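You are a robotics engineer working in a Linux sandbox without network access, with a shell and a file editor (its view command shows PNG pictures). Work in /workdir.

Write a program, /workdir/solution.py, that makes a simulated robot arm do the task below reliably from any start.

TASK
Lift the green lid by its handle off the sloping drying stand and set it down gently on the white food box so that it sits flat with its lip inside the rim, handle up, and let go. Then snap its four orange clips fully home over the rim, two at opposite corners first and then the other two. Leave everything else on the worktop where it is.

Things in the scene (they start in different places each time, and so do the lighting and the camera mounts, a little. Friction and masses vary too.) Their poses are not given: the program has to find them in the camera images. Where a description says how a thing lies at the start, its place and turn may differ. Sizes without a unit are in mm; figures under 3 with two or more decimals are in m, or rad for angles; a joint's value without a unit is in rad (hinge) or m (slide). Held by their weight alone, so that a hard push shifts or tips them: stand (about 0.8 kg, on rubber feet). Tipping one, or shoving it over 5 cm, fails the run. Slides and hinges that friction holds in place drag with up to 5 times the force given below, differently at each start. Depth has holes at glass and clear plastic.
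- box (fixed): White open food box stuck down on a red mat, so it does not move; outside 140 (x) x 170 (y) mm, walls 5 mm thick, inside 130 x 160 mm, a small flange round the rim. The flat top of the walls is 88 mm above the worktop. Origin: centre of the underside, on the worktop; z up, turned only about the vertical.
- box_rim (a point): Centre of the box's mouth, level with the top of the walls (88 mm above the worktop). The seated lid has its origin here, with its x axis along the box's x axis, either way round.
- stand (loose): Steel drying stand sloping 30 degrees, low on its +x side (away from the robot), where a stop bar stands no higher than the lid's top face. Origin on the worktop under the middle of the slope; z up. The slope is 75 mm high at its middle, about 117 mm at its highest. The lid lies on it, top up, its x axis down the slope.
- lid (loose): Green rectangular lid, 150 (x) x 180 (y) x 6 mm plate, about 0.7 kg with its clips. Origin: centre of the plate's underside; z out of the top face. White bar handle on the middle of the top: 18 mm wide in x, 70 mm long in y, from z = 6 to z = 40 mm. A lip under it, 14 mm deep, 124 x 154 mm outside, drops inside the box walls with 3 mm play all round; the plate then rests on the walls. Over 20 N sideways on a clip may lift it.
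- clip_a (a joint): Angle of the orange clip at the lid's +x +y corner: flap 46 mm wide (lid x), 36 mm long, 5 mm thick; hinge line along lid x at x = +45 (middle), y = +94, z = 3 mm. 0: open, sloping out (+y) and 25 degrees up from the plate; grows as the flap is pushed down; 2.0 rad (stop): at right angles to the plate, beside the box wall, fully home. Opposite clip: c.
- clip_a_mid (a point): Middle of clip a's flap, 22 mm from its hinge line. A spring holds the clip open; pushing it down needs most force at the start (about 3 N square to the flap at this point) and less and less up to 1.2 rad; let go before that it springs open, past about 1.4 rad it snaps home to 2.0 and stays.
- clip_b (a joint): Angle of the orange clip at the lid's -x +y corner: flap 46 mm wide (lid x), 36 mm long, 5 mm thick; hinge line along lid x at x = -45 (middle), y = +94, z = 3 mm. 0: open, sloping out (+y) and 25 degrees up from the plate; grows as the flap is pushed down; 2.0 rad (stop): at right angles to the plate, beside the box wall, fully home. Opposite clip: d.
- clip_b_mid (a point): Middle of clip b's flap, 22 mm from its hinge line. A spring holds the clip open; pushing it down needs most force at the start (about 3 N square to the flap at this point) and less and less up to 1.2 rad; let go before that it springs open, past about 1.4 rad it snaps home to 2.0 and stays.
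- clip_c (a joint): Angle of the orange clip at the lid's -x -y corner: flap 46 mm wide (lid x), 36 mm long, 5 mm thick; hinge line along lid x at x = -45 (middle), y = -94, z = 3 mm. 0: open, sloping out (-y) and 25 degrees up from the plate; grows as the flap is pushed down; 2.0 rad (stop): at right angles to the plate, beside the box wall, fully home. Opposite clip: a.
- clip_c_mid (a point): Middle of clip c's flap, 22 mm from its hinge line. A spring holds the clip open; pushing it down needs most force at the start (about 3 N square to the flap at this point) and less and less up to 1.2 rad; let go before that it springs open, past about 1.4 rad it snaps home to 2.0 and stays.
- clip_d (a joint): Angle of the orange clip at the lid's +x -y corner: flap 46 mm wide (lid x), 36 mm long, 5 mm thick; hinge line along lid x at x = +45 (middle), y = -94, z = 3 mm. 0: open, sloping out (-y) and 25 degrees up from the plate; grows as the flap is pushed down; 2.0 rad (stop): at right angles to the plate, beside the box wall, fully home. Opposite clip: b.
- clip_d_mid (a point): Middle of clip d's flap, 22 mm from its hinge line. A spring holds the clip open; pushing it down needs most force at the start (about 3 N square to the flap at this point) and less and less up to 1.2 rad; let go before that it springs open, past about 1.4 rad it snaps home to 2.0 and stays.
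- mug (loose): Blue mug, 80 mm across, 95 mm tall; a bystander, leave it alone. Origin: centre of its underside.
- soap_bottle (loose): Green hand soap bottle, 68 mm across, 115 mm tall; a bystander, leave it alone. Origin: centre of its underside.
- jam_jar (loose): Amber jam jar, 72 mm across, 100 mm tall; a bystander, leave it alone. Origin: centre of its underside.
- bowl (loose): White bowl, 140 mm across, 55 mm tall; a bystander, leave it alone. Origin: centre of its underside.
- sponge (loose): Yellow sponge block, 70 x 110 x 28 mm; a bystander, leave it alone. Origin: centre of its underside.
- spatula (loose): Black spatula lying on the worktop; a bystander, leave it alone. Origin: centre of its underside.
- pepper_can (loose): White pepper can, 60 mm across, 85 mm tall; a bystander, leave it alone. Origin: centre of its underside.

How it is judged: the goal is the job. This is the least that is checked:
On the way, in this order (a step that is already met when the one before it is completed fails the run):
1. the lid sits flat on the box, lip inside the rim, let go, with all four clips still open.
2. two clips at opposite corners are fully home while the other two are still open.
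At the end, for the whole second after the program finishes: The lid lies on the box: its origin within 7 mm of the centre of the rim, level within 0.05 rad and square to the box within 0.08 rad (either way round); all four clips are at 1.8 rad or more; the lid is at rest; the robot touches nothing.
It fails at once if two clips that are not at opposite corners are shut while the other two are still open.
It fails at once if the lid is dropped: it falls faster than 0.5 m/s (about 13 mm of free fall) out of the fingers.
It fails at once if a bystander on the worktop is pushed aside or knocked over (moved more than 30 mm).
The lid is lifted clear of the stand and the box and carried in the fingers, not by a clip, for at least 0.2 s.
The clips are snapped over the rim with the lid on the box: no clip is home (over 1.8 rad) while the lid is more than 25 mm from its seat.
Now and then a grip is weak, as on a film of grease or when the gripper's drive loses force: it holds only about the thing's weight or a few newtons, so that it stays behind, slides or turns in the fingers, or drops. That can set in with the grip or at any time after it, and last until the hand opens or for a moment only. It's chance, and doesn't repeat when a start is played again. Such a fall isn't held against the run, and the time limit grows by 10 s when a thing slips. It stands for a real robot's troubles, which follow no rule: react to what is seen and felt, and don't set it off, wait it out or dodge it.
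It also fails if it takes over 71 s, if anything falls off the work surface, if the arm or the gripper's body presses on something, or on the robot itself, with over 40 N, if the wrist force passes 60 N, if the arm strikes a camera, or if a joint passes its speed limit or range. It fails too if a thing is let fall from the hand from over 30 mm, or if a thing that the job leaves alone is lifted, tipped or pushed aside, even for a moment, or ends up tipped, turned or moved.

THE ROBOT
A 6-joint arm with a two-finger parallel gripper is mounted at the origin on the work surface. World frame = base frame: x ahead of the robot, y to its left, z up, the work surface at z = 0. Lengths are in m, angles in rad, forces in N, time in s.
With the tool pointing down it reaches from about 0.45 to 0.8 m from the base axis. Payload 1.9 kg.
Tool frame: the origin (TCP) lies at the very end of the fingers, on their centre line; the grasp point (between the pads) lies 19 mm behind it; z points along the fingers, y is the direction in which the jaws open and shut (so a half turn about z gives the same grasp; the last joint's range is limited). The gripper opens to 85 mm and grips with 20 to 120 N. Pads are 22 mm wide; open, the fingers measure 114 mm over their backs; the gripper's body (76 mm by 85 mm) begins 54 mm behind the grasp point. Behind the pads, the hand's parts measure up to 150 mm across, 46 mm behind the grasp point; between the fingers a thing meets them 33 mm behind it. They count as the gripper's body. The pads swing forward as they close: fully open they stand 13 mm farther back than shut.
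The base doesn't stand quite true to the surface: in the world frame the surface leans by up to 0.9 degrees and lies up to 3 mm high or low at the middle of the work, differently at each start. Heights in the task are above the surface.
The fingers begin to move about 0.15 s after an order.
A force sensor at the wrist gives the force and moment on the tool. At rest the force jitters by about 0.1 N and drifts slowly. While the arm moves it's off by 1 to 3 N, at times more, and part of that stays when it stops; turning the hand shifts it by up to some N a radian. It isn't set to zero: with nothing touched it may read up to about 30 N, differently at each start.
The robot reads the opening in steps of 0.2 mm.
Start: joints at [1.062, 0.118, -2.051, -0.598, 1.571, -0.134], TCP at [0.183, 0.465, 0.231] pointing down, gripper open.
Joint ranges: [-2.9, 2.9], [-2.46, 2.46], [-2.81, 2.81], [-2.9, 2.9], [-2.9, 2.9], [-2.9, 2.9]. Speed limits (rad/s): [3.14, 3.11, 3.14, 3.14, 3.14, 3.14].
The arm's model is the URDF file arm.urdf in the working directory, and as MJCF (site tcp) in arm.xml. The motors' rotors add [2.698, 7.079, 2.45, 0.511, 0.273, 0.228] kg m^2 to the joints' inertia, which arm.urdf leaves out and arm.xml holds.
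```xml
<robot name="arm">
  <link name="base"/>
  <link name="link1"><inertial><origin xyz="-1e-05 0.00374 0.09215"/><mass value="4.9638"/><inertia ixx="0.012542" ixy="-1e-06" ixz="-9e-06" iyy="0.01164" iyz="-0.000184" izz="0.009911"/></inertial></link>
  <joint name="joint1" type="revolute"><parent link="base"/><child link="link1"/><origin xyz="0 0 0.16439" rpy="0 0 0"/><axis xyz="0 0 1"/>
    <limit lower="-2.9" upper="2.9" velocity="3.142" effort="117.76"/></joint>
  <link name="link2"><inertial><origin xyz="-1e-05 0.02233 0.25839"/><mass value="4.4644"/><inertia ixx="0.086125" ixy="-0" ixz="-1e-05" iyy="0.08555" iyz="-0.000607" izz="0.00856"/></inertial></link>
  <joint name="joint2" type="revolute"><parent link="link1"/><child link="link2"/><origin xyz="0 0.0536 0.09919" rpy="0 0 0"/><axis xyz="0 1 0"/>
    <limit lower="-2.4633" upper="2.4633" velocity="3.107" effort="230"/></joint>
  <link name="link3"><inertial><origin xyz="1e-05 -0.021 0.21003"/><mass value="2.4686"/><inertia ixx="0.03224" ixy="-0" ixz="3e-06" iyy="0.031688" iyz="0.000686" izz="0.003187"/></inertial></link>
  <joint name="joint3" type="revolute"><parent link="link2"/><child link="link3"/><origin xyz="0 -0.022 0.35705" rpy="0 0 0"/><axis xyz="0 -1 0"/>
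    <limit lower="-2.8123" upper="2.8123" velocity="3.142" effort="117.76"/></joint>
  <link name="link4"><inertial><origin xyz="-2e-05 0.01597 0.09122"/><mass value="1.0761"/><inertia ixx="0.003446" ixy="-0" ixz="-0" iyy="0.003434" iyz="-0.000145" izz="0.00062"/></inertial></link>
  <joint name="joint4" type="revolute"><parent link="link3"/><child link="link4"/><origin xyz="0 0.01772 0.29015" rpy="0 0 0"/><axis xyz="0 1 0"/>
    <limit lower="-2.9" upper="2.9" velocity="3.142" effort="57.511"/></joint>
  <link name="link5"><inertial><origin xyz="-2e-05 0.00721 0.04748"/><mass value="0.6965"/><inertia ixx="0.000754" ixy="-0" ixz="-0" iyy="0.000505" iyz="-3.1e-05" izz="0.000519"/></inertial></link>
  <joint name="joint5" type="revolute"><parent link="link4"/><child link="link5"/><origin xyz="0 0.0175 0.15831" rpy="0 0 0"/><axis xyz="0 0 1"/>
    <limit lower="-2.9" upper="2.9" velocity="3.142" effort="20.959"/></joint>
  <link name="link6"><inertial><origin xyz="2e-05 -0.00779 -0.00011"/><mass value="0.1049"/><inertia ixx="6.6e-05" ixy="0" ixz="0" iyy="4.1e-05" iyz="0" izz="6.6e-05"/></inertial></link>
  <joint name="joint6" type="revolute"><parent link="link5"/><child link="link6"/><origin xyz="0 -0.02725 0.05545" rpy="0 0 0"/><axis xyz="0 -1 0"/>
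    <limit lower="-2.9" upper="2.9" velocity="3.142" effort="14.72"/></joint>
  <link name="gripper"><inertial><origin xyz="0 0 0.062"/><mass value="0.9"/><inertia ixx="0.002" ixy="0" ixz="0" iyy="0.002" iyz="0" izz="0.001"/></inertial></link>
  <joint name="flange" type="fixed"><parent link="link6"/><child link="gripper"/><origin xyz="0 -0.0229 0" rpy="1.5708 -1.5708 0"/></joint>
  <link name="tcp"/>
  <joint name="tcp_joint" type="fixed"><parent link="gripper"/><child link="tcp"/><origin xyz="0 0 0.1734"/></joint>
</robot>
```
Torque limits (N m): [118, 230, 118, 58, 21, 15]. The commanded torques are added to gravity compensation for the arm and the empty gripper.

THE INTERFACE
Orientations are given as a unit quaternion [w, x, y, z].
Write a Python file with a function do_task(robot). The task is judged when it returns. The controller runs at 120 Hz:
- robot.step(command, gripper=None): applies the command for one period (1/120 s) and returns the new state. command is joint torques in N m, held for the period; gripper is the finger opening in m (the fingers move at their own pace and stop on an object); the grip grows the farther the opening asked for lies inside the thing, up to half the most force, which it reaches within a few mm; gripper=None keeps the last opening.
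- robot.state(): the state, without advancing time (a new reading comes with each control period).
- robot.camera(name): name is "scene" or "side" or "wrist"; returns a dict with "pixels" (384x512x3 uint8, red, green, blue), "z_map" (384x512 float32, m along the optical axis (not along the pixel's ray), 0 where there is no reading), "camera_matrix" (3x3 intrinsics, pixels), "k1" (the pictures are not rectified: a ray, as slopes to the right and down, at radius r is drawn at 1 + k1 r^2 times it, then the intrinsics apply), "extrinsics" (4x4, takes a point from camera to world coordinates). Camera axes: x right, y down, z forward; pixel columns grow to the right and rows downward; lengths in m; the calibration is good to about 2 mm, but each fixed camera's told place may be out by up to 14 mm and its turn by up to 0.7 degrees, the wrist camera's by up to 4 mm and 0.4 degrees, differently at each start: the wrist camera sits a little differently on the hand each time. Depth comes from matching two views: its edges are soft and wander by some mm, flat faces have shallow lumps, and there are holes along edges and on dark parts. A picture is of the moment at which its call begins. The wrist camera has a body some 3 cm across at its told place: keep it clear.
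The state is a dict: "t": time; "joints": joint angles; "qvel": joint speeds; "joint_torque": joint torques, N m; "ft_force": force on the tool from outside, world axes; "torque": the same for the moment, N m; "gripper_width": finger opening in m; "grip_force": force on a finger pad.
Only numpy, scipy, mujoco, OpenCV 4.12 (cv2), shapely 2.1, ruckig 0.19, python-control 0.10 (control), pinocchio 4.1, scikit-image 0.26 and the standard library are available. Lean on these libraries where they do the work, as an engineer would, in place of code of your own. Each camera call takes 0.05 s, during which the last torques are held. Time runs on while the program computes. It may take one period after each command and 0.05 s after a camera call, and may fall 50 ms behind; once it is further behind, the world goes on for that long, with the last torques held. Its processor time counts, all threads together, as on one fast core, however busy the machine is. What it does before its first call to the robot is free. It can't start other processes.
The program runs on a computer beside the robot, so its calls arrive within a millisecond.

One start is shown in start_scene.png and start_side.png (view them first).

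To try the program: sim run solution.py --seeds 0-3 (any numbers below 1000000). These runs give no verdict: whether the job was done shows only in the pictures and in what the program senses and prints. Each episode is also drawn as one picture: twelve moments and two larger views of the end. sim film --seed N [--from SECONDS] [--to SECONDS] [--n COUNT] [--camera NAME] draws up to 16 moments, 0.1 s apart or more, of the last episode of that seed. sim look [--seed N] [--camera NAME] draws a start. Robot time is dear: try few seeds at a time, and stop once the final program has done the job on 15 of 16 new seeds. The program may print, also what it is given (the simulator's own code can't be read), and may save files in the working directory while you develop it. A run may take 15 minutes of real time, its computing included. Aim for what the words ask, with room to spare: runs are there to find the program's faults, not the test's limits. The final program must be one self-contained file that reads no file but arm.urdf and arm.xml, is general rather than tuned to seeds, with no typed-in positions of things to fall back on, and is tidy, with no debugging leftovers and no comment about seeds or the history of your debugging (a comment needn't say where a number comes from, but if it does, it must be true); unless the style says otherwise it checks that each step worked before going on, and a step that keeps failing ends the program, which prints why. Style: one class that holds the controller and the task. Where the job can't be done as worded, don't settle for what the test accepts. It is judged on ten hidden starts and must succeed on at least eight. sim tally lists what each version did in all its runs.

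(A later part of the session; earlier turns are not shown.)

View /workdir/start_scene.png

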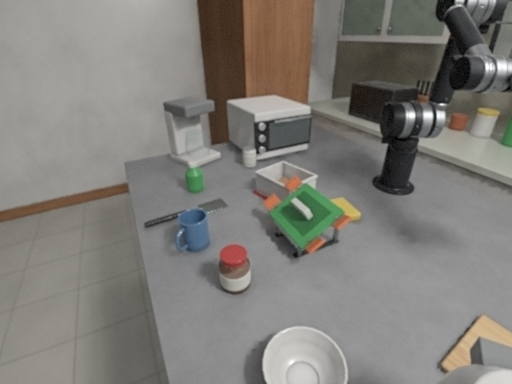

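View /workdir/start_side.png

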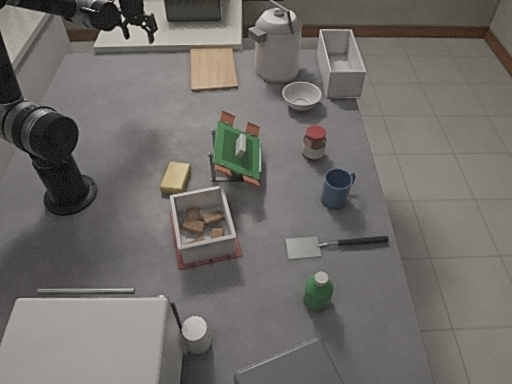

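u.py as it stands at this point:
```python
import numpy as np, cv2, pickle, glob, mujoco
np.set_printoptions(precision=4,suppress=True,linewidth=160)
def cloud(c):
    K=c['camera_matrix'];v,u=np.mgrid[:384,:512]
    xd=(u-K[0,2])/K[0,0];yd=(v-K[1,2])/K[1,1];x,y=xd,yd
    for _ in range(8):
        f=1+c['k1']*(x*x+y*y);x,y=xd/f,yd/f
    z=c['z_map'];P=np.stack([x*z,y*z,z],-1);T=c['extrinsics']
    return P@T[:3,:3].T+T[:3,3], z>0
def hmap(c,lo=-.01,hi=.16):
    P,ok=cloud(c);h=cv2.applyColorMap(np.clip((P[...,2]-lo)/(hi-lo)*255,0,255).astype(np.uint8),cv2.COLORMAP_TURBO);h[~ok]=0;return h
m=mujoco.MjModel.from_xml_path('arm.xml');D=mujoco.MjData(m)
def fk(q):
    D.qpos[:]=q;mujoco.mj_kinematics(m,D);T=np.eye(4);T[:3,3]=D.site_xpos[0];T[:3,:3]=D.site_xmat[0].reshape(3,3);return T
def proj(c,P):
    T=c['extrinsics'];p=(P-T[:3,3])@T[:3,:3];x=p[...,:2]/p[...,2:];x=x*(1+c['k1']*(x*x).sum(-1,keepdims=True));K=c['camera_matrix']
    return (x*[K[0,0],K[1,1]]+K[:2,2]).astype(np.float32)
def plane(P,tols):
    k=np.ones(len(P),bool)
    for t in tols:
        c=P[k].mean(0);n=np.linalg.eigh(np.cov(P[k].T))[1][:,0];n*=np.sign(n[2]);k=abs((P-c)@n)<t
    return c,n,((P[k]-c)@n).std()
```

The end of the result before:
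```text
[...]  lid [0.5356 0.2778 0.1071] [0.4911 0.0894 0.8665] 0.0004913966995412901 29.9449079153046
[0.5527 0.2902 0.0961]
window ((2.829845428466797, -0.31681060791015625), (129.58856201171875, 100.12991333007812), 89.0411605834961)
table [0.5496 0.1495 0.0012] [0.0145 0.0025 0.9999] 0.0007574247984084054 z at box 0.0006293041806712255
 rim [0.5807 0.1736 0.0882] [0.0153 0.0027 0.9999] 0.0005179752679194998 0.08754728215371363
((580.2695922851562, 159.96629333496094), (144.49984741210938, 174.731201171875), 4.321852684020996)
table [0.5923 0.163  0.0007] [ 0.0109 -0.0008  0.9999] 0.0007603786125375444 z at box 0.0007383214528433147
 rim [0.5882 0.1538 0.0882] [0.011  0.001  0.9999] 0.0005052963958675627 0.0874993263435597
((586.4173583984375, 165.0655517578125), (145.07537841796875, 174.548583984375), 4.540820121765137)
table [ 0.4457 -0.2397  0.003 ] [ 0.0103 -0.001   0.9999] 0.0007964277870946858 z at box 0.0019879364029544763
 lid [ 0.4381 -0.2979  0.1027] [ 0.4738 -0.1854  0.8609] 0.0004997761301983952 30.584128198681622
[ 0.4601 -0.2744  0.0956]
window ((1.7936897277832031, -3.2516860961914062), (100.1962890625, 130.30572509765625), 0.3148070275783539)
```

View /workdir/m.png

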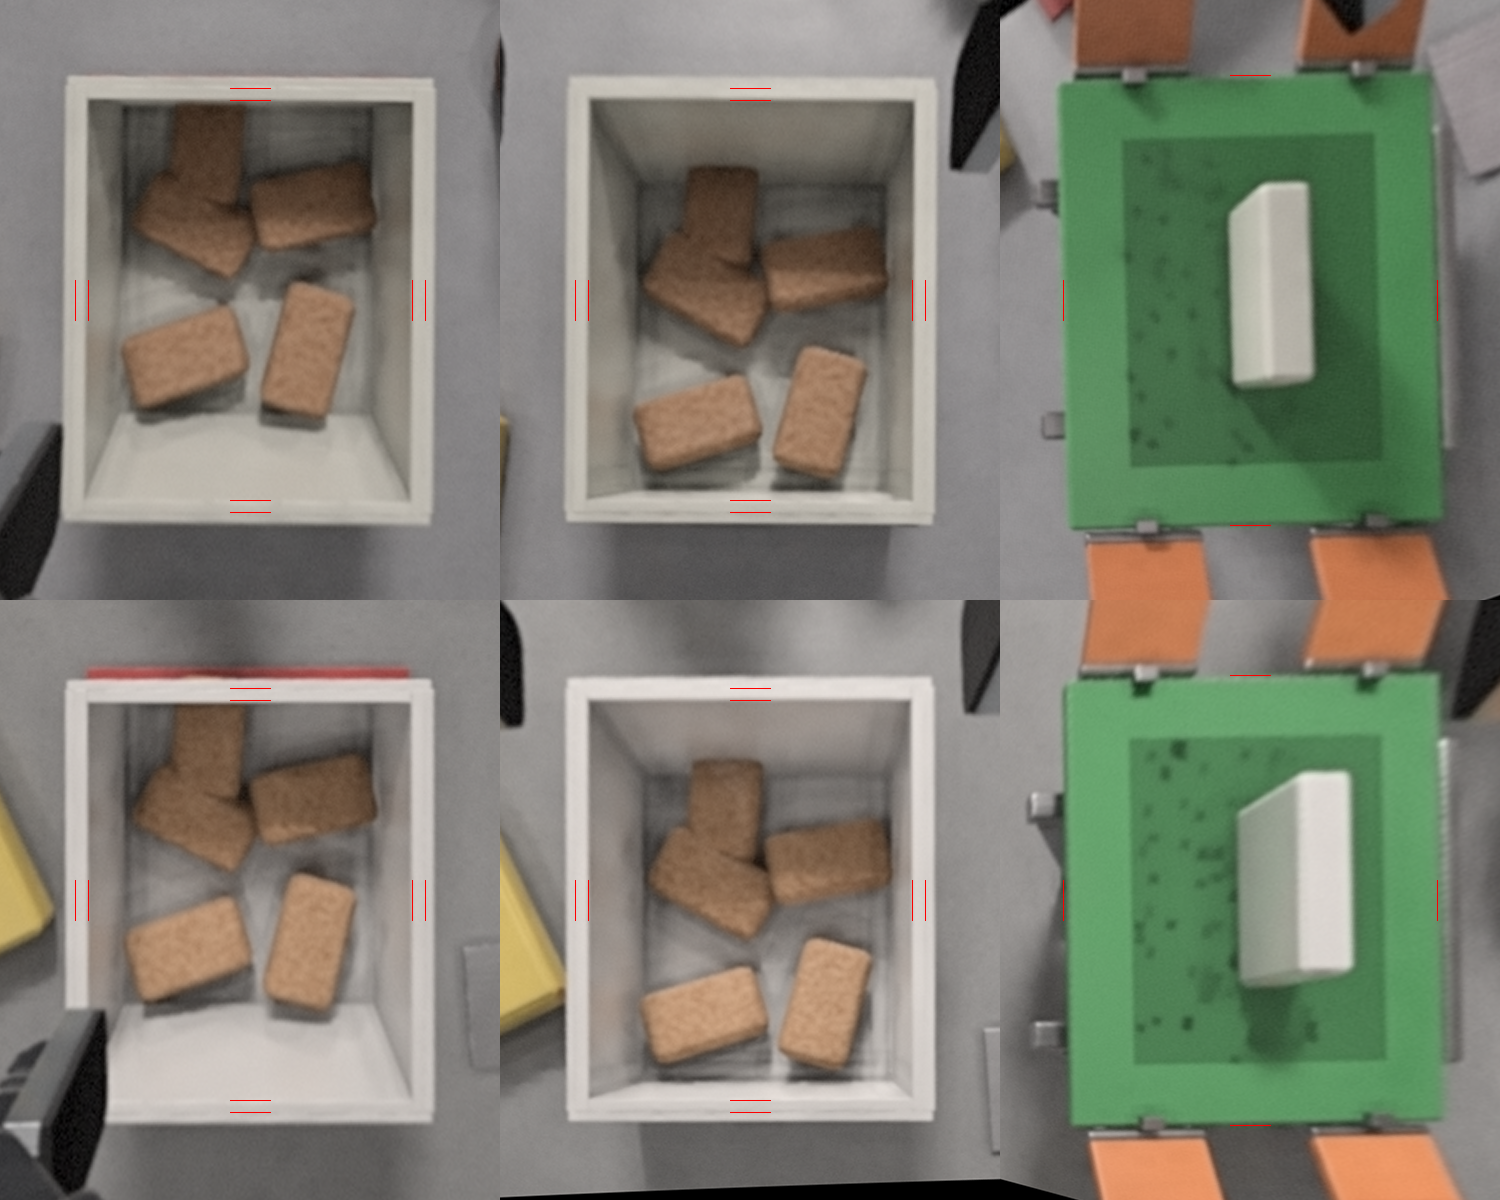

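```bash
cd /workdir; cat > solution.py <<'E'
"""Take the lid off the drying stand, seat it on the food box and snap its four clips home.

The fixed cameras find the box and the lid roughly; the wrist camera measures them. Poses are
4x4 matrices in the world frame, lengths are in metres. A step that keeps failing raises
RuntimeError, which ends the program with the reason printed.
"""
import cv2
import mujoco
import numpy as np
import ruckig
from scipy.interpolate import CubicSpline
from scipy.ndimage import gaussian_filter1d
from scipy.spatial.transform import Rotation

# Arm and controller
DT = 1 / 120
BANDWIDTH = 32.0
DRY_FRICTION = np.array([6.2, 9.8, 5.2, 2.6, 1.0, 0.72])
VISCOUS_FRICTION = np.array([3.6, 6.5, 3.0, 1.8, 0.6, 0.43])
TORQUE_LIMIT = np.array([118.0, 230.0, 118.0, 58.0, 21.0, 15.0])
JOINT_SPEED = np.array([1.5, 1.5, 1.5, 2.0, 2.0, 2.3])
JOINT_ACCEL = np.array([3.0, 3.0, 3.0, 6.0, 6.0, 8.0])
JOINT_MARGIN = 0.08
COLLISION_FORCE = 25.0
PAD_HALF_WIDTH = 0.011
OPEN, AJAR, SHUT = 0.085, 0.055, 0.0

# Box and lid (half sizes are x, y)
RIM_HEIGHT = 0.088
WALL_HALF = (0.0675, 0.0825)
FLANGE_HALF = (0.0735, 0.0885)
PLATE_HALF = (0.075, 0.090)
WINDOW_HALF = (0.050, 0.065)
PLATE_THICKNESS = 0.006
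LIP_DEPTH = 0.014
HANDLE_WIDTH = 0.018
HANDLE_TOP = 0.040
LID_WEIGHT = 6.9
HINGE = np.array([0.045, 0.094, 0.003])
CLIPS = {"a": (1, 1), "c": (-1, -1), "b": (-1, 1), "d": (1, -1)}
OPPOSITE = {"a": "c", "c": "a", "b": "d", "d": "b"}

# Plan
GRASP_HEIGHT = 0.015
VIEW_DISTANCE = 0.15
CARRY_HEIGHT = 0.155
STEEPEST_GRASP = np.radians(55)
TRIES = 4

UP = np.array([0.0, 0.0, 1.0])
HALF_TURN = np.diag([-1.0, -1.0, 1.0, 1.0])


def pose(rotation=np.eye(3), position=(0.0, 0.0, 0.0)):
    matrix = np.eye(4)
    matrix[:3, :3], matrix[:3, 3] = rotation, position
    return matrix


def shift(x=0.0, y=0.0, z=0.0):
    return pose(position=(x, y, z))


def turn(rotvec):
    return Rotation.from_rotvec(rotvec).as_matrix()


def frame(origin, normal, x_hint):
    """The pose with z along `normal` and x as near to `x_hint` as it can be."""
    y = np.cross(normal, x_hint)
    y /= np.linalg.norm(y)
    return pose(np.column_stack([np.cross(y, normal), y, normal]), origin)


def local(origin, points):
    """World points expressed in the frame `origin`."""
    return (points - origin[:3, 3]) @ origin[:3, :3]


def difference(start, end):
    """Translation and rotation vector, in world axes, from one pose to another."""
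    return end[:3, 3] - start[:3, 3], Rotation.from_matrix(end[:3, :3] @ start[:3, :3].T).as_rotvec()


def gap(start, end):
    """Distance and angle between two poses."""
    return tuple(np.linalg.norm(part) for part in difference(start, end))


def facing(thing, like):
    """Of the two equivalent poses of a thing with half-turn symmetry, the one nearer `like`."""
    return thing if thing[:3, 0] @ like[:3, 0] >= 0 else thing @ HALF_TURN


def tool_over(x=0.0, y=0.0, z=0.0):
    """Tool pose in a lid or box frame: pointing at it, jaws along x, camera on the +y side."""
    return pose([[0, 1, 0], [1, 0, 0], [0, 0, -1]], (x, y, z))


def fit_plane(points, tolerance):
    """The dominant plane (RANSAC, then least squares) as a pose with z upward."""
    points = points[::len(points) // 2000 + 1].astype(float)
    a, b, c = points[np.random.default_rng(0).integers(len(points), size=(3, 80))]
    normals = np.cross(b - a, c - a)
    lengths = np.linalg.norm(normals, axis=1)
    near = np.abs(points @ normals.T - np.sum(a * normals, axis=1)) < tolerance * lengths
    keep = near[:, near.sum(axis=0).argmax()]
    for _ in range(3):
        centre = points[keep].mean(axis=0)
        axes = np.linalg.eigh(np.cov(points[keep].T))[1]
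        normal = axes[:, 0] * np.copysign(1, axes[2, 0])
        keep = np.abs((points - centre) @ normal) < tolerance
    return frame(centre, normal, axes[:, 2])


def largest_cluster(xy, link):
    """Mask of the 2-D points in the cluster that covers most area; gaps under `link` are bridged."""
    cell = 0.004
    index = ((xy - xy.min(axis=0)) / cell).astype(int)
    grid = np.zeros(index.max(axis=0) + 1, np.uint8)
    grid[tuple(index.T)] = 1
    size = round(link / cell)
    _, labels, stats, _ = cv2.connectedComponentsWithStats(cv2.dilate(grid, np.ones((size, size))))
    return labels[tuple(index.T)] == 1 + stats[1:, cv2.CC_STAT_AREA].argmax()


class LidTask:
    """The torque controller, the perception and the steps of the job."""

    def __init__(self, robot):
        self.model = mujoco.MjModel.from_xml_path("arm.xml")
        self.model.opt.gravity[:] = 0
        self.data = mujoco.MjData(self.model)
        self.robot = robot
        self.state = robot.state()
        self.q_ref = self.state["joints"].copy()
        self.integral = np.zeros(6)
        self.force = self.state["ft_force"].copy()
        self.opening = OPEN
        self.load = 0.0
        self.rays = {}
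        self.mount_fix = np.eye(4)
        self.box = None

    # ------------------------------------------------------------------ control

    def kinematics(self, q):
        """Tool pose and Jacobian."""
        self.data.qpos[:] = q
        mujoco.mj_kinematics(self.model, self.data)
        mujoco.mj_comPos(self.model, self.data)
        jacobian = np.zeros((6, 6))
        mujoco.mj_jacSite(self.model, self.data, jacobian[:3], jacobian[3:], 0)
        return pose(self.data.site_xmat[0].reshape(3, 3), self.data.site_xpos[0]), jacobian

    def tool(self):
        return self.kinematics(self.state["joints"])[0]

    def planned_tool(self):
        return self.kinematics(self.q_ref)[0]

    def inverse_kinematics(self, target, q):
        """The joint angles for `target` on the branch of `q`, or None if there are none in range."""
        for _ in range(40):
            current, jacobian = self.kinematics(q)
            error = np.concatenate(difference(current, target))
            if np.abs(error).max() < 1e-6:
                return q if np.all(np.abs(q) < self.model.jnt_range[:, 1] - JOINT_MARGIN) else None
            step = np.linalg.solve(jacobian.T @ jacobian + 1e-5 * np.eye(6), jacobian.T @ error)
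            q = q + step * min(1.0, 0.3 / np.abs(step).max())
        return None

    def send(self, torque):
        """One control period, with the carried weight added to the torques."""
        torque = torque + self.load * self.kinematics(self.state["joints"])[1][2]
        self.state = self.robot.step(np.clip(torque, -TORQUE_LIMIT, TORQUE_LIMIT), self.opening)
        self.force += 0.5 * (self.state["ft_force"] - self.force)

    def track(self, q, speed=np.zeros(6), accel=np.zeros(6)):
        """One period of computed-torque PID control with friction compensation."""
        self.q_ref = q
        error = q - self.state["joints"]
        self.integral = np.clip(self.integral + 0.12 * BANDWIDTH**3 * error * DT, -2.0, 2.0)
        self.data.qpos[:] = self.state["joints"]
        self.data.qvel[:] = speed
        self.data.qacc[:] = (accel + BANDWIDTH**2 * error + self.integral
                             + 1.6 * BANDWIDTH * (speed - self.state["qvel"]))
        mujoco.mj_inverse(self.model, self.data)
        friction = 0.85 * DRY_FRICTION * np.tanh((speed + 5 * error) / 0.008) + VISCOUS_FRICTION * speed
        self.send(self.data.qfrc_inverse + friction)

    def hold(self, seconds):
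        for _ in range(round(seconds / DT)):
            self.track(self.q_ref)

    def follow(self, knots, rate=np.inf, rate_change=np.inf, stop=None):
        """Run along a joint path, parametrised from 0 to 1. Returns True if `stop` cut it short."""
        path = CubicSpline(np.linspace(0, 1, len(knots)), knots)
        slope = np.abs(path(np.linspace(0, 1, 20), 1)).max(axis=0) + 1e-3
        timing, now, ahead = ruckig.Ruckig(1, DT), ruckig.InputParameter(1), ruckig.OutputParameter(1)
        accel = min(rate_change, np.min(JOINT_ACCEL / slope))
        now.current_position, now.target_position = [0.0], [1.0]
        now.max_velocity = [min(rate, np.min(JOINT_SPEED / slope))]
        now.max_acceleration, now.max_jerk = [accel], [10 * accel]
        free = self.force.copy()
        stopped = collided = False
        result = ruckig.Result.Working
        while result == ruckig.Result.Working:
            collided = collided or np.linalg.norm(self.force - free) > COLLISION_FORCE
            if not stopped and (collided or (stop is not None and stop())):
                stopped = True
                now.control_interface = ruckig.ControlInterface.Velocity
                now.max_acceleration, now.max_jerk = [3 * accel], [200 * accel]
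            result = timing.update(now, ahead)
            ahead.pass_to_input(now)
            s, ds, dds = ahead.new_position[0], ahead.new_velocity[0], ahead.new_acceleration[0]
            self.track(path(s), path(s, 1) * ds, path(s, 2) * ds**2 + path(s, 1) * dds)
        if collided and stop is None:
            raise RuntimeError("the hand ran into something")
        return stopped

    def move(self, *targets, speed=0.35, accel=1.2, stop=None):
        """Move the tool in straight lines through `targets`. Returns True if `stop` cut it short."""
        corners = [self.planned_tool(), *targets]
        legs = [difference(a, b) for a, b in zip(corners, corners[1:])]
        ends = np.cumsum([0.0] + [max(np.linalg.norm(d), 0.2 * np.linalg.norm(r), 1e-4) for d, r in legs])
        knots = [self.q_ref]
        count = int(np.clip(ends[-1] / 0.02, 4, 20)) * len(legs)
        for progress in np.interp(np.linspace(0, ends[-1], count + 1)[1:], ends, np.arange(len(ends))):
            leg = min(int(progress), len(legs) - 1)
            start, (offset, rotvec), part = corners[leg], legs[leg], progress - leg
            target = pose(turn(part * rotvec) @ start[:3, :3], start[:3, 3] + part * offset)
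            knots.append(self.inverse_kinematics(target, knots[-1]))
            if knots[-1] is None:
                raise RuntimeError("the path leaves the arm's reach")
        return self.follow(knots, speed / ends[-1], accel / ends[-1], stop)

    def joints_for(self, target):
        """Joint angles for a far pose, found with the last joint brought into its range."""
        q = self.q_ref.copy()
        here = self.planned_tool()
        q[0] += np.arctan2(target[1, 3], target[0, 3]) - np.arctan2(here[1, 3], here[0, 3])
        relative = self.kinematics(q)[0][:3, :3].T @ target[:3, :3]
        q[5] += np.arctan2(relative[1, 0] - relative[0, 1], relative[0, 0] + relative[1, 1])
        q[5] = (q[5] + np.pi) % (2 * np.pi) - np.pi
        return self.inverse_kinematics(target, q)

    def travel(self, target):
        """Go to a pose in free space along a straight line in joint space."""
        q = self.joints_for(target)
        if q is None:
            raise RuntimeError("a viewpoint is out of the arm's reach")
        self.follow([self.q_ref, q])

    def handier(self, thing, grasp):
        """The way round of a symmetric thing in which `grasp` needs less turning of the last joint."""
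        def cost(option):
            q = self.joints_for(option @ grasp)
            return np.inf if q is None else abs(q[5] - self.q_ref[5]) + 10 * max(0.0, abs(q[5]) - 2.3)
        return min((thing, thing @ HALF_TURN), key=cost)

    def set_fingers(self, opening):
        """Order an opening and wait until the fingers have come to rest."""
        self.opening = opening
        self.hold(0.25)
        for _ in range(20):
            before = self.state["gripper_width"]
            self.hold(0.1)
            if abs(self.state["gripper_width"] - before) < 0.0003:
                break

    def pushed_back(self, direction, limit):
        """A stop condition: the force along `direction` has grown by `limit` since now."""
        free = self.force.copy()
        return lambda: (self.force - free) @ direction > limit

    # ------------------------------------------------------------------ perception

    def snapshot(self, name):
        """A picture with its world point cloud. The arm rests on its own friction meanwhile."""
        self.send(np.zeros(6))
        tool = self.tool()
        shot = dict(self.robot.camera(name))
        if name == "wrist":
            shot["extrinsics"] = tool @ self.mount_fix @ np.linalg.inv(tool) @ shot["extrinsics"]
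        if name not in self.rays:
            rows, columns = shot["z_map"].shape
            pixels = np.dstack(np.meshgrid(np.arange(columns), np.arange(rows))).astype(np.float32)
            slopes = cv2.undistortPoints(pixels.reshape(-1, 1, 2), shot["camera_matrix"],
                                         np.array([shot["k1"], 0, 0, 0]))
            self.rays[name] = cv2.convertPointsToHomogeneous(slopes).reshape(rows, columns, 3)
        shot["tool"] = tool
        shot["points"] = cv2.transform(self.rays[name] * shot["z_map"][..., None], shot["extrinsics"][:3])
        shot["valid"] = shot["z_map"] > 0
        shot["hsv"] = cv2.cvtColor(shot["pixels"], cv2.COLOR_RGB2HSV)
        return shot

    def wrist_shot(self):
        self.hold(0.15)
        return self.snapshot("wrist")

    @staticmethod
    def project(shot, points):
        seen = local(shot["extrinsics"], points)
        slopes = seen[..., :2] / seen[..., 2:]
        slopes = slopes * (1 + shot["k1"] * np.sum(slopes**2, axis=-1, keepdims=True))
        matrix = shot["camera_matrix"]
        return (slopes * np.diag(matrix)[:2] + matrix[:2, 2]).astype(np.float32)

    @staticmethod
    def on_worktop(shot):
        """Mask of the pixels that show something low and within the arm's reach."""
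        x, y, z = np.moveaxis(shot["points"], -1, 0)
        radius = np.hypot(x, y)
        return shot["valid"] & (x > 0.1) & (radius > 0.25) & (radius < 0.9) & (z > -0.05) & (z < 0.25)

    @staticmethod
    def green(shot):
        return cv2.inRange(shot["hsv"], (45, 50, 25), (90, 255, 255)) > 0

    @staticmethod
    def orange(shot):
        return cv2.inRange(shot["hsv"], (2, 60, 40), (20, 255, 255)) > 0

    def match_rim(self, shot, yaws, near=None):
        """Rough rim pose and its score: a hollow white rectangle at rim height, seen from above."""
        cell = 0.005
        mask = self.on_worktop(shot)
        points = shot["points"][mask]
        table = fit_plane(points[points[:, 2] < 0.04], 0.003)
        keep = (np.abs(local(table, points)[:, 2] - RIM_HEIGHT + 0.005) < 0.014) & (shot["hsv"][mask][:, 1] < 60)
        if near is not None:
            keep &= np.linalg.norm(points - near[:3, 3], axis=1) < 0.16
        if keep.sum() < 100:
            return 0.0, None
        corner = points[keep, :2].min(axis=0)
        index = np.rint((points[keep, :2] - corner) / cell).astype(int)
        grid = np.zeros(index.max(axis=0) + 1, np.float32)
        grid[tuple(index.T)] = 1
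        grid = cv2.dilate(grid, np.ones((3, 3)))
        x, y = np.mgrid[-24:25, -24:25] * cell
        best = (-np.inf,)
        for yaw in yaws:
            c, s = np.cos(yaw), np.sin(yaw)
            outside = np.maximum(np.abs(c * x + s * y) - WALL_HALF[0], np.abs(c * y - s * x) - WALL_HALF[1])
            wall, hollow = np.abs(outside) < 0.008, outside < -0.02
            template = (wall / wall.sum() - hollow / hollow.sum()).astype(np.float32)
            _, score, _, (j, i) = cv2.minMaxLoc(cv2.filter2D(grid, -1, template, borderType=cv2.BORDER_CONSTANT))
            best = max(best, (score, i, j, c, s))
        score, i, j, c, s = best
        centre = np.append(corner + cell * np.array([i, j]), 0.0)
        centre[2] = (RIM_HEIGHT - local(table, centre)[2]) / table[2, 2]
        return score, frame(centre, table[:3, 2], (c, s, 0))

    def find_edges(self, shot, field, plane, half, reach):
        """Search across the sides of a rectangle for where `field` falls from about 1 to about 0.

        Returns the outward normals, the model points and the offsets of the edges found.
        """
        step = 0.00025
        normals = np.repeat([(1.0, 0.0), (0.0, 1.0), (-1.0, 0.0), (0.0, -1.0)], 40, axis=0)
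        along = np.tile(np.linspace(-0.92, 0.92, 40), 4)[:, None]
        model = (normals + along * normals[:, ::-1]) * half
        offsets = np.arange(-reach, reach + step / 2, step)
        probes = model[:, None] + offsets[:, None] * normals[:, None]
        pixels = self.project(shot, probes @ plane[:3, :2].T + plane[:3, 3])
        profiles = cv2.remap(field, pixels, None, cv2.INTER_LINEAR, borderValue=np.nan)
        fall = np.nan_to_num(-gaussian_filter1d(profiles, 3, axis=1, order=1, truncate=2.5))
        found = fall.max(axis=1) > 0.015
        return normals[found], model[found], offsets[fall.argmax(axis=1)][found]

    def fit_outlines(self, shot, outlines, plane, reaches):
        """Slide and turn `plane` within itself until its rectangles lie on the edges in the picture.

        Returns the pose and the number of edge points that support its weaker direction.
        """
        for reach in reaches:
            edges = [self.find_edges(shot, field, plane, half, reach) for field, half in outlines]
            normals, model, offsets = (np.concatenate(part) for part in zip(*edges))
            design = np.column_stack([normals, model[:, 0] * normals[:, 1] - model[:, 1] * normals[:, 0]])
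            change = np.zeros(3)
            for scale in np.geomspace(reach, 0.001, 8):
                weights = 1 / np.hypot(1, (offsets - design @ change) / scale)
                change = np.linalg.lstsq(design * weights[:, None], offsets * weights, rcond=None)[0]
            plane = plane @ pose(turn(change[2] * UP), (change[0], change[1], 0))
        agree = np.abs(offsets - design @ change) < 0.0015
        return plane, np.abs(normals[agree]).sum(axis=0).min()

    def measure_box(self, shot, guess):
        """Rim pose from a wrist picture: placed by depth, then sharpened on the white flange's edge."""
        yaws = np.arctan2(guess[1, 0], guess[0, 0]) + np.radians(np.arange(-10, 11, 2))
        score, rim = self.match_rim(shot, yaws, guess)
        if score < 0.5:
            return None
        x, y, z = np.moveaxis(local(rim, shot["points"]), -1, 0)
        outside = np.maximum(np.abs(x) - WALL_HALF[0], np.abs(y) - WALL_HALF[1])
        top = shot["valid"] & (np.abs(outside) < 0.004) & (np.abs(z) < 0.004)
        if top.sum() < 200:
            return None
        rim = rim @ shift(z=np.median(z[top]))
        height = np.where(shot["valid"], np.clip(1 + z / RIM_HEIGHT, 0, 1), 0.5).astype(np.float32)
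        brightness = shot["hsv"][..., 2].astype(np.float32)
        brightness *= 2 / np.median(brightness[top])
        height[shot["valid"] & (z > 0.02)] = brightness[shot["valid"] & (z > 0.02)] = np.nan
        rough, rough_support = self.fit_outlines(shot, [(height, FLANGE_HALF)], rim, (0.012, 0.005))
        sharp, sharp_support = self.fit_outlines(shot, [(brightness, FLANGE_HALF)], rough, (0.003, 0.003))
        if sharp_support >= 30:
            return sharp
        return rough if rough_support >= 30 else None

    def outline_lid(self, shot, guess=None):
        """Rough pose of the lid's top face from the flat green area, or None."""
        mask = self.green(shot) & self.on_worktop(shot)
        if guess is not None:
            mask &= np.linalg.norm(shot["points"] - guess[:3, 3].astype(np.float32), axis=-1) < 0.19
        points = shot["points"][mask]
        if len(points) < 150:
            return None
        points = points[largest_cluster(points[:, :2], 0.024)]
        if len(points) < 150:
            return None
        plane = fit_plane(points, 0.002 if guess is not None else 0.005)
        flat = local(plane, points)
        flat = flat[np.abs(flat[:, 2]) < 0.005, :2].astype(np.float32)
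        centre, (width, length), angle = cv2.minAreaRect(flat[largest_cluster(flat, 0.016)])
        if max(width, length) < 0.13:
            return None
        return plane @ pose(turn(np.radians(angle + 90 * (width > length)) * UP), (*centre, 0))

    def measure_lid(self, shot, guess):
        """Lid pose from a wrist picture, fitted to its green outline and its window (a hole in the depth)."""
        outline = self.outline_lid(shot, guess)
        if outline is None:
            return None
        colour = shot["pixels"].astype(np.float32)
        greenness = (colour[..., 1] - np.maximum(colour[..., 0], colour[..., 2])) / (colour[..., 1] + 10)
        greenness = np.clip(greenness / np.median(greenness[self.green(shot)]), 0, 1)
        window = cv2.medianBlur((~shot["valid"]).astype(np.float32), 5)
        in_front = shot["valid"] & (local(outline, shot["points"])[..., 2] > 0.015)
        in_front = cv2.dilate(in_front.astype(np.uint8), np.ones((7, 7))) > 0
        greenness[in_front] = window[in_front] = np.nan
        outlines = [(greenness, PLATE_HALF), (window, WINDOW_HALF)]
        expected = frame(guess[:3, 3] - local(outline, guess[:3, 3])[2] * outline[:3, 2], outline[:3, 2], guess[:3, 0])
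        fits = [self.fit_outlines(shot, outlines, start, (0.02, 0.008, 0.003)) for start in (expected, outline)]
        top, support = max(fits, key=lambda fit: fit[1])
        return facing(top, guess) @ shift(z=-PLATE_THICKNESS) if support >= 30 else None

    @staticmethod
    def handle_visible(shot, lid):
        offsets = np.abs(local(lid @ shift(z=HANDLE_TOP), shot["points"][shot["valid"]]))
        return np.all(offsets < (HANDLE_WIDTH / 2, 0.03, 0.004), axis=1).sum() > 200

    def clip_states(self, shot, lid):
        """Each clip as "open", "home" or "unsure", from how much orange shows outside its hinge."""
        orange = self.orange(shot).astype(np.float32)
        across, outward = np.meshgrid(np.linspace(-0.018, 0.018, 12), np.linspace(0.012, 0.028, 8))
        states = {}
        for name, (side_x, side_y) in CLIPS.items():
            flap = np.dstack([across, outward, outward * np.tan(np.radians(25))]) + HINGE
            flap = (flap * (side_x, side_y, 1)) @ lid[:3, :3].T + lid[:3, 3]
            share = cv2.remap(orange, self.project(shot, flap), None, cv2.INTER_NEAREST).mean()
            states[name] = "open" if share > 0.5 else "home" if share < 0.1 else "unsure"
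        return states

    # ------------------------------------------------------------------ the job

    def report(self, message):
        print(f"[{self.state['t']:5.1f} s] {message}")

    def locate_box(self, shots):
        """Measure the box from two wrist views half a turn apart, which also calibrates the camera's mount."""
        score, guess = max((self.match_rim(shot, np.radians(np.arange(-90, 90, 5))) for shot in shots),
                           key=lambda match: match[0])
        if score < 0.4:
            raise RuntimeError("the fixed cameras do not show the box")
        guess = frame(guess[:3, 3], UP, guess[:3, 0])
        view = tool_over(y=-0.01, z=VIEW_DISTANCE)
        guess = self.handier(guess, view)
        tools, rims = [], []
        for way_round in (guess, guess @ HALF_TURN):
            for attempt in range(TRIES):
                self.travel(way_round @ shift(y=-0.01 * attempt, z=0.015 * attempt) @ view)
                shot = self.wrist_shot()
                rim = self.measure_box(shot, guess)
                if rim is not None:
                    break
            else:
                raise RuntimeError("the wrist camera cannot make out the rim of the box")
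            tools.append(shot["tool"])
            rims.append(rim)
        offset, rotvec = difference(*rims)
        if np.linalg.norm(offset) > 0.02 or np.linalg.norm(rotvec) > 0.04:
            raise RuntimeError("the two views of the box disagree")
        # The mount's error shows with opposite signs in the two views, so the box lies midway.
        self.box = pose(turn(rotvec / 2) @ rims[0][:3, :3], rims[0][:3, 3] + offset / 2)
        self.mount_fix = np.linalg.inv(tools[1]) @ self.box @ np.linalg.inv(rims[1]) @ tools[1]
        self.report(f"box rim at {np.round(self.box[:3, 3], 3)}")

    def spot_lid(self, shots):
        """Rough lid pose from the picture that shows most of it."""
        for shot in sorted(shots, key=lambda shot: -np.sum(self.green(shot) & self.on_worktop(shot))):
            outline = self.outline_lid(shot)
            if outline is not None:
                return outline
        raise RuntimeError("no camera shows the lid")

    def inspect_lid(self, guess):
        """Look squarely at the lid from above it. Returns its pose and the picture."""
        view = tool_over(y=-0.02, z=VIEW_DISTANCE)
        for attempt in range(TRIES):
            if guess[2, 2] < np.cos(STEEPEST_GRASP):
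                raise RuntimeError("the lid stands too steeply to be taken by its handle")
            guess = self.handier(guess, view)
            self.travel(guess @ shift(z=0.01 * attempt) @ view)
            shot = self.wrist_shot()
            lid = self.measure_lid(shot, guess)
            if lid is None:
                outline = self.outline_lid(shot, guess)
                guess = guess if outline is None else outline
                continue
            distance, angle = gap(guess, lid)
            if distance < 0.035 and angle < 0.25:
                return lid, shot
            guess = lid
        raise RuntimeError("the wrist camera cannot make out the lid")

    def seated(self, lid):
        box = facing(self.box, lid)
        x, y, z = local(box, lid[:3, 3])
        twist = box[:3, :3].T @ difference(box, lid)[1]
        return max(abs(x), abs(y)) < 0.005 and abs(z) < 0.004 and np.hypot(*twist[:2]) < 0.025 and abs(twist[2]) < 0.06

    def lid_gone(self):
        return self.state["gripper_width"] < HANDLE_WIDTH - 0.006

    def lid_in_hand(self, expected):
        """The lid's pose in the tool frame as the wrist camera sees it, or None if it is not in the fingers."""
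        if self.lid_gone():
            return None
        shot = self.wrist_shot()
        lid = self.measure_lid(shot, shot["tool"] @ expected)
        if lid is None:
            return None
        x, y, z = local(lid, shot["tool"][:3, 3])
        if abs(x) > 0.008 or abs(y) > 0.045 or z > HANDLE_TOP + 0.004:
            return None
        return np.linalg.inv(shot["tool"]) @ lid

    def let_go(self):
        """Open the fingers and draw them back from the handle."""
        self.load = 0.0
        self.set_fingers(AJAR)
        self.move(self.planned_tool() @ shift(z=-0.06))
        self.opening = OPEN

    def pick(self, lid):
        """Grip the handle and lift the lid a little. Returns its pose in the tool frame, or None."""
        grasp = lid @ tool_over(z=GRASP_HEIGHT)
        self.opening = AJAR
        self.move(grasp @ shift(z=-0.045))
        self.hold(0.1)
        if self.move(grasp, speed=0.08, stop=self.pushed_back(lid[:3, 2], 8.0)):
            self.report("the fingers met something on the way to the handle")
            return None
        self.set_fingers(SHUT)
        if abs(self.state["gripper_width"] - HANDLE_WIDTH) > 0.005 or self.state["grip_force"] < 15:
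            self.report("no firm grip on the handle")
            return None
        expected = np.linalg.inv(grasp) @ lid
        self.load = LID_WEIGHT
        self.move(shift(z=0.015) @ grasp, speed=0.06, accel=0.4, stop=self.lid_gone)
        held = self.lid_in_hand(expected)
        if held is not None:
            distance, angle = gap(expected, held)
            if distance < 0.006 and angle < 0.08:
                return held
            self.hold(0.1)
            self.move(grasp, speed=0.02, stop=self.pushed_back(UP, 9.0))
        self.report("the lid did not come up with the fingers")
        return None

    def carry(self, held):
        """Raise and level the lid and bring it over the box. Returns the seat, the right way round, or None."""
        to_tool = np.linalg.inv(held)
        lid = self.planned_tool() @ held
        raised = shift(z=max(0.0, CARRY_HEIGHT - 0.025 - lid[2, 3])) @ lid
        level = frame((*lid[:2, 3], CARRY_HEIGHT), UP, lid[:3, 0])
        if self.move(raised @ to_tool, level @ to_tool, speed=0.2, accel=0.8, stop=self.lid_gone):
            return None
        seat = self.handier(self.box, to_tool)
        above = shift(z=CARRY_HEIGHT - seat[2, 3]) @ seat
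        if self.move(above @ to_tool, speed=0.3, accel=0.8, stop=self.lid_gone):
            return None
        return seat

    def set_down(self, held, seat):
        """Lower the lip into the rim by sight and by touch. Returns True with the lid resting on its seat."""
        hover = seat @ shift(z=LIP_DEPTH + 0.01)
        for _ in range(TRIES):
            self.move(hover @ np.linalg.inv(held), speed=0.15, accel=0.8, stop=self.lid_gone)
            held = self.lid_in_hand(held)
            if held is None:
                return False
            to_tool = np.linalg.inv(held)
            self.move(seat @ shift(z=LIP_DEPTH + 0.005) @ to_tool, speed=0.05, stop=self.lid_gone)
            self.hold(0.1)
            touched = self.pushed_back(seat[:3, 2], 0.8 * LID_WEIGHT)
            if not self.move(seat @ shift(z=0.004) @ to_tool, speed=0.025, stop=touched):
                self.move(seat @ shift(z=-0.005) @ to_tool, speed=0.008, stop=touched)
            held = self.lid_in_hand(held)
            if held is None:
                return False
            if self.seated(self.tool() @ held):
                return True
            self.report("the lip did not go in; lifting to try again")
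        raise RuntimeError("the lid's lip does not go into the rim")

    def place_lid(self, guess):
        """Bring the lid onto its seat, taking it up again wherever it slips to. Returns its pose and a picture."""
        lid, shot = self.inspect_lid(guess)
        for _ in range(TRIES):
            if not self.handle_visible(shot, lid):
                raise RuntimeError("the lid does not lie handle up")
            held = self.pick(lid)
            guess = lid
            if held is not None:
                seat = self.carry(held)
                guess = seat if seat is not None and self.set_down(held, seat) else None
            self.let_go()
            if guess is None:
                self.report("lost hold of the lid; looking for it")
                self.travel(frame((*self.tool()[:2, 3], 0.3), -UP, self.tool()[:3, 0]))
                guess = self.spot_lid([self.wrist_shot(), self.snapshot("side"), self.snapshot("scene")])
            lid, shot = self.inspect_lid(guess)
            if self.seated(lid):
                self.report("the lid is on its seat")
                return lid, shot
        raise RuntimeError("the lid could not be put on the box")

    def press_clip(self, lid, name, extra):
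        """Sweep the shut fingers down and inward past the clip's snap point, then draw them clear."""
        side_x, side_y = CLIPS[name]

        def fingertip(outward, height):
            """The tool pose with the fingers' inner edge this far from the hinge line."""
            x, y, z = HINGE + (0, outward + PAD_HALF_WIDTH, height)
            return lid @ tool_over(side_x * x, side_y * y, z)

        self.opening = SHUT
        self.move(fingertip(0.018, 0.06), fingertip(0.018, 0.026))
        self.set_fingers(SHUT)
        free = self.force.copy()
        self.move(fingertip(0.018, -0.008), fingertip(0.014 - extra, -0.018), fingertip(0.008 - extra, -0.023),
                  speed=0.05, stop=lambda: np.linalg.norm(self.force - free) > 15)
        self.hold(0.1)
        self.move(fingertip(0.018, -0.012), fingertip(0.018, 0.06), speed=0.2)

    def shut_clips(self, lid, shot):
        """Shut the clips in diagonal pairs, checking each with the camera before the next."""
        states = self.clip_states(shot, lid)
        if any(state == "home" for state in states.values()):
            raise RuntimeError(f"the clips are not all open on the seated lid: {states}")
        done = []
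        for name in CLIPS:
            done.append(name)
            for attempt in range(TRIES):
                self.press_clip(lid, name, 0.0015 * attempt)
                seen, shot = self.inspect_lid(lid)
                lid = facing(seen, lid)
                if not self.seated(lid):
                    raise RuntimeError(f"the lid left its seat when clip {name} was pressed")
                states = self.clip_states(shot, lid)
                if states[name] == "home":
                    break
            else:
                raise RuntimeError(f"clip {name} does not stay home")
            if any(states[other] != "home" for other in done):
                raise RuntimeError(f"a clip sprang open again: {states}")
            self.report(f"clip {name} is home")

    def run(self):
        shots = [self.snapshot("side"), self.snapshot("scene")]
        guess = self.spot_lid(shots)
        self.locate_box(shots)
        self.shut_clips(*self.place_lid(guess))


def do_task(robot):
    task = LidTask(robot)
    try:
        task.run()
        task.report("done: the lid is on and all four clips are home")
    except RuntimeError as reason:
        task.report(f"giving up: {reason}")
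    task.hold(0.2)
    task.send(np.zeros(6))
E
cat > devtail.py <<'E'

import pickle
_L=dict(log=[],shots=[],ev=[])
def _wrap(name,show):
    f=getattr(LidTask,name)
    def g(self,*a,**k):
        r=f(self,*a,**k);show(self,a,r);return r
    setattr(LidTask,name,g)
_wrap('send',lambda s,a,r:_L['log'].append(np.r_[s.state['t'],s.q_ref,s.state['joints'],s.state['ft_force'],s.state['gripper_width'],s.state['grip_force'],a[0]]))
_wrap('snapshot',lambda s,a,r:_L['shots'].append(dict({k:v for k,v in r.items() if k not in('points','hsv','valid')},t=s.state['t'],name=a[0])))
def _fmt(T): return None if T is None else (np.round(T[:3,3]*1e3,1).tolist(),np.round(np.degrees(Rotation.from_matrix(T[:3,:3]).as_euler('xyz')),2).tolist())
def _ml(s,a,r):
    _L['shots'][-1]['lid']=r;_L['shots'][-1]['guess']=a[1]
    if V: print('   %.1f lid/box'%s.state['t'],None if r is None else (_fmt(np.linalg.inv(facing(s.box,r))@r),'tool/lid',np.round(local(r,a[0]['tool'][:3,3])*1e3,1).tolist()))
_wrap('measure_lid',_ml)
_wrap('locate_box',lambda s,a,r:V and print('   fix',_fmt(s.mount_fix)))
_do=do_task
def do_task(robot):
    try:_do(robot)
    finally:
        k=int(abs(_L['shots'][0]['extrinsics'][0,3])*1e6);print('key',k);_L['log']=np.array(_L['log']);pickle.dump(_L,open(f'/workdir/d/r_{k}.pkl','wb'))
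V=True
E
cat > t4.py <<'E'
from u import *
import solution as S, time
class R:
    def state(s): return dict(t=0,joints=np.array([1.062, 0.118, -2.051, -0.598, 1.571, -0.134]),ft_force=np.zeros(3))
    def step(s,*a): return s.state()
    def camera(s,n): return s.c
def mk(t,c,n):
    t.robot.c=c;s=t.snapshot(n);s['tool']=c.get('T',c.get('tool'));return s
fmt=lambda T:None if T is None else (np.round(T[:3,3]*1e3,1).tolist(),np.round(np.degrees(S.Rotation.from_matrix(T[:3,:3]).as_euler('xyz')),2).tolist())
if __name__=='__main__':
  for f in sorted(glob.glob('d/v_*')):
    cams,shots,L,b,l=pickle.load(open(f,'rb'));t=S.LidTask(R())
    fo=t.fit_outlines
    def fo2(*a):
        r=fo(*a);print('     fit',fmt(r[0]),r[1]);return r
    t.fit_outlines=fo2
    t0=time.process_time();sh=[mk(t,cams[0],'side'),mk(t,cams[1],'scene')]
    ms=[t.match_rim(s,np.radians(np.arange(-90,90,5))) for s in sh];print([(a,fmt(b)) for a,b in ms]);g=t.spot_lid(sh);print(fmt(g),time.process_time()-t0)
    gb=max(ms,key=lambda x:x[0])[1]
    for s in shots[:2]: t0=time.process_time();print(fmt(t.measure_box(mk(t,s,'wrist'),gb)),time.process_time()-t0)
    t0=time.process_time();s=mk(t,shots[2],'wrist');lid=t.measure_lid(s,g);print(fmt(lid),time.process_time()-t0,t.handle_visible(s,lid),t.clip_states(s,lid))
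E
python t4.py
```

```text
[(0.7823439836502075, ([585.4, 128.8, 72.5], [-0.4, -0.88, 5.01])), (0.9916228652000427, ([572.4, 122.2, 82.7], [-0.03, -0.97, 0.0]))]
([516.5, -200.6, 77.6], [-0.11, -28.77, 152.91]) 0.18381196899999996
     fit ([571.7, 121.9, 86.2], [0.13, -0.64, 2.77]) 64.0
     fit ([571.7, 121.7, 86.2], [0.13, -0.64, 2.56]) 72.0
([571.7, 121.7, 86.2], [0.13, -0.64, 2.56]) 0.09481476399999988
     fit ([572.8, 123.9, 86.1], [0.28, -1.04, 2.55]) 68.0
     fit ([572.8, 124.2, 86.1], [0.28, -1.03, 2.36]) 80.0
([572.8, 124.2, 86.1], [0.28, -1.03, 2.36]) 0.09761295300000006
     fit ([509.0, -203.9, 88.4], [-0.88, -29.27, 153.05]) 127.0
     fit ([509.0, -203.9, 88.4], [-0.87, -29.27, 153.04]) 129.0
([506.4, -202.5, 83.2], [-0.87, -29.27, 153.04]) 0.10972672600000011 True {'a': 'open', 'c': 'unsure', 'b': 'open', 'd': 'open'}
[(0.9894737005233765, ([525.1, -65.7, 87.7], [0.92, -0.41, -10.01])), (0.9287248849868774, ([501.0, -74.7, 69.9], [1.27, 0.07, -10.0]))]
([550.0, 292.4, 82.0], [-1.56, -29.61, -168.28]) 0.46865075700000003
     fit ([508.1, -81.5, 86.4], [0.61, -0.18, -11.71]) 60.0
     fit ([508.0, -81.4, 86.4], [0.61, -0.18, -11.85]) 70.0
([508.0, -81.4, 86.4], [0.61, -0.18, -11.85]) 0.09167744899999986
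     fit ([508.3, -74.4, 86.4], [0.53, 0.11, -11.96]) 74.0
     fit ([508.2, -73.8, 86.5], [0.53, 0.11, -11.9]) 80.0
([508.2, -73.8, 86.5], [0.53, 0.11, -11.9]) 0.11074871699999989
     fit ([554.6, 290.8, 95.0], [-0.59, -29.93, -168.47]) 126.0
     fit ([554.6, 290.8, 95.0], [-0.58, -29.93, -168.48]) 125.0
([551.6, 290.2, 89.8], [-0.59, -29.93, -168.47]) 0.09739882300000025 True {'a': 'open', 'c': 'open', 'b': 'open', 'd': 'open'}
[(0.8053228259086609, ([585.4, 162.2, 74.9], [-0.08, 0.93, 5.0])), (0.9999999403953552, ([582.4, 157.3, 76.9], [0.3, 0.6, 5.0]))]
([457.8, -280.6, 84.4], [0.2, 30.09, -22.17]) 0.47722179900000006
     fit ([580.5, 160.1, 88.1], [-0.08, 0.84, 4.42]) 67.0
     fit ([580.4, 159.8, 88.1], [-0.08, 0.84, 4.31]) 74.0
([580.4, 159.8, 88.1], [-0.08, 0.84, 4.31]) 0.09807949599999999
     fit ([586.4, 165.4, 88.1], [0.1, 0.62, 4.54]) 70.0
     fit ([586.6, 165.7, 88.1], [0.09, 0.62, 4.3]) 80.0
([586.6, 165.7, 88.1], [0.09, 0.62, 4.3]) 0.11187705400000025
     fit ([462.5, -271.8, 94.9], [-0.26, 30.56, -21.86]) 148.0
     fit ([462.5, -271.7, 94.9], [0.26, -30.56, 158.13]) 148.0
([459.6, -270.6, 89.7], [-0.26, 30.56, -21.86]) 0.12577869900000005 True {'a': 'open', 'c': 'open', 'b': 'open', 'd': 'unsure'}
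```

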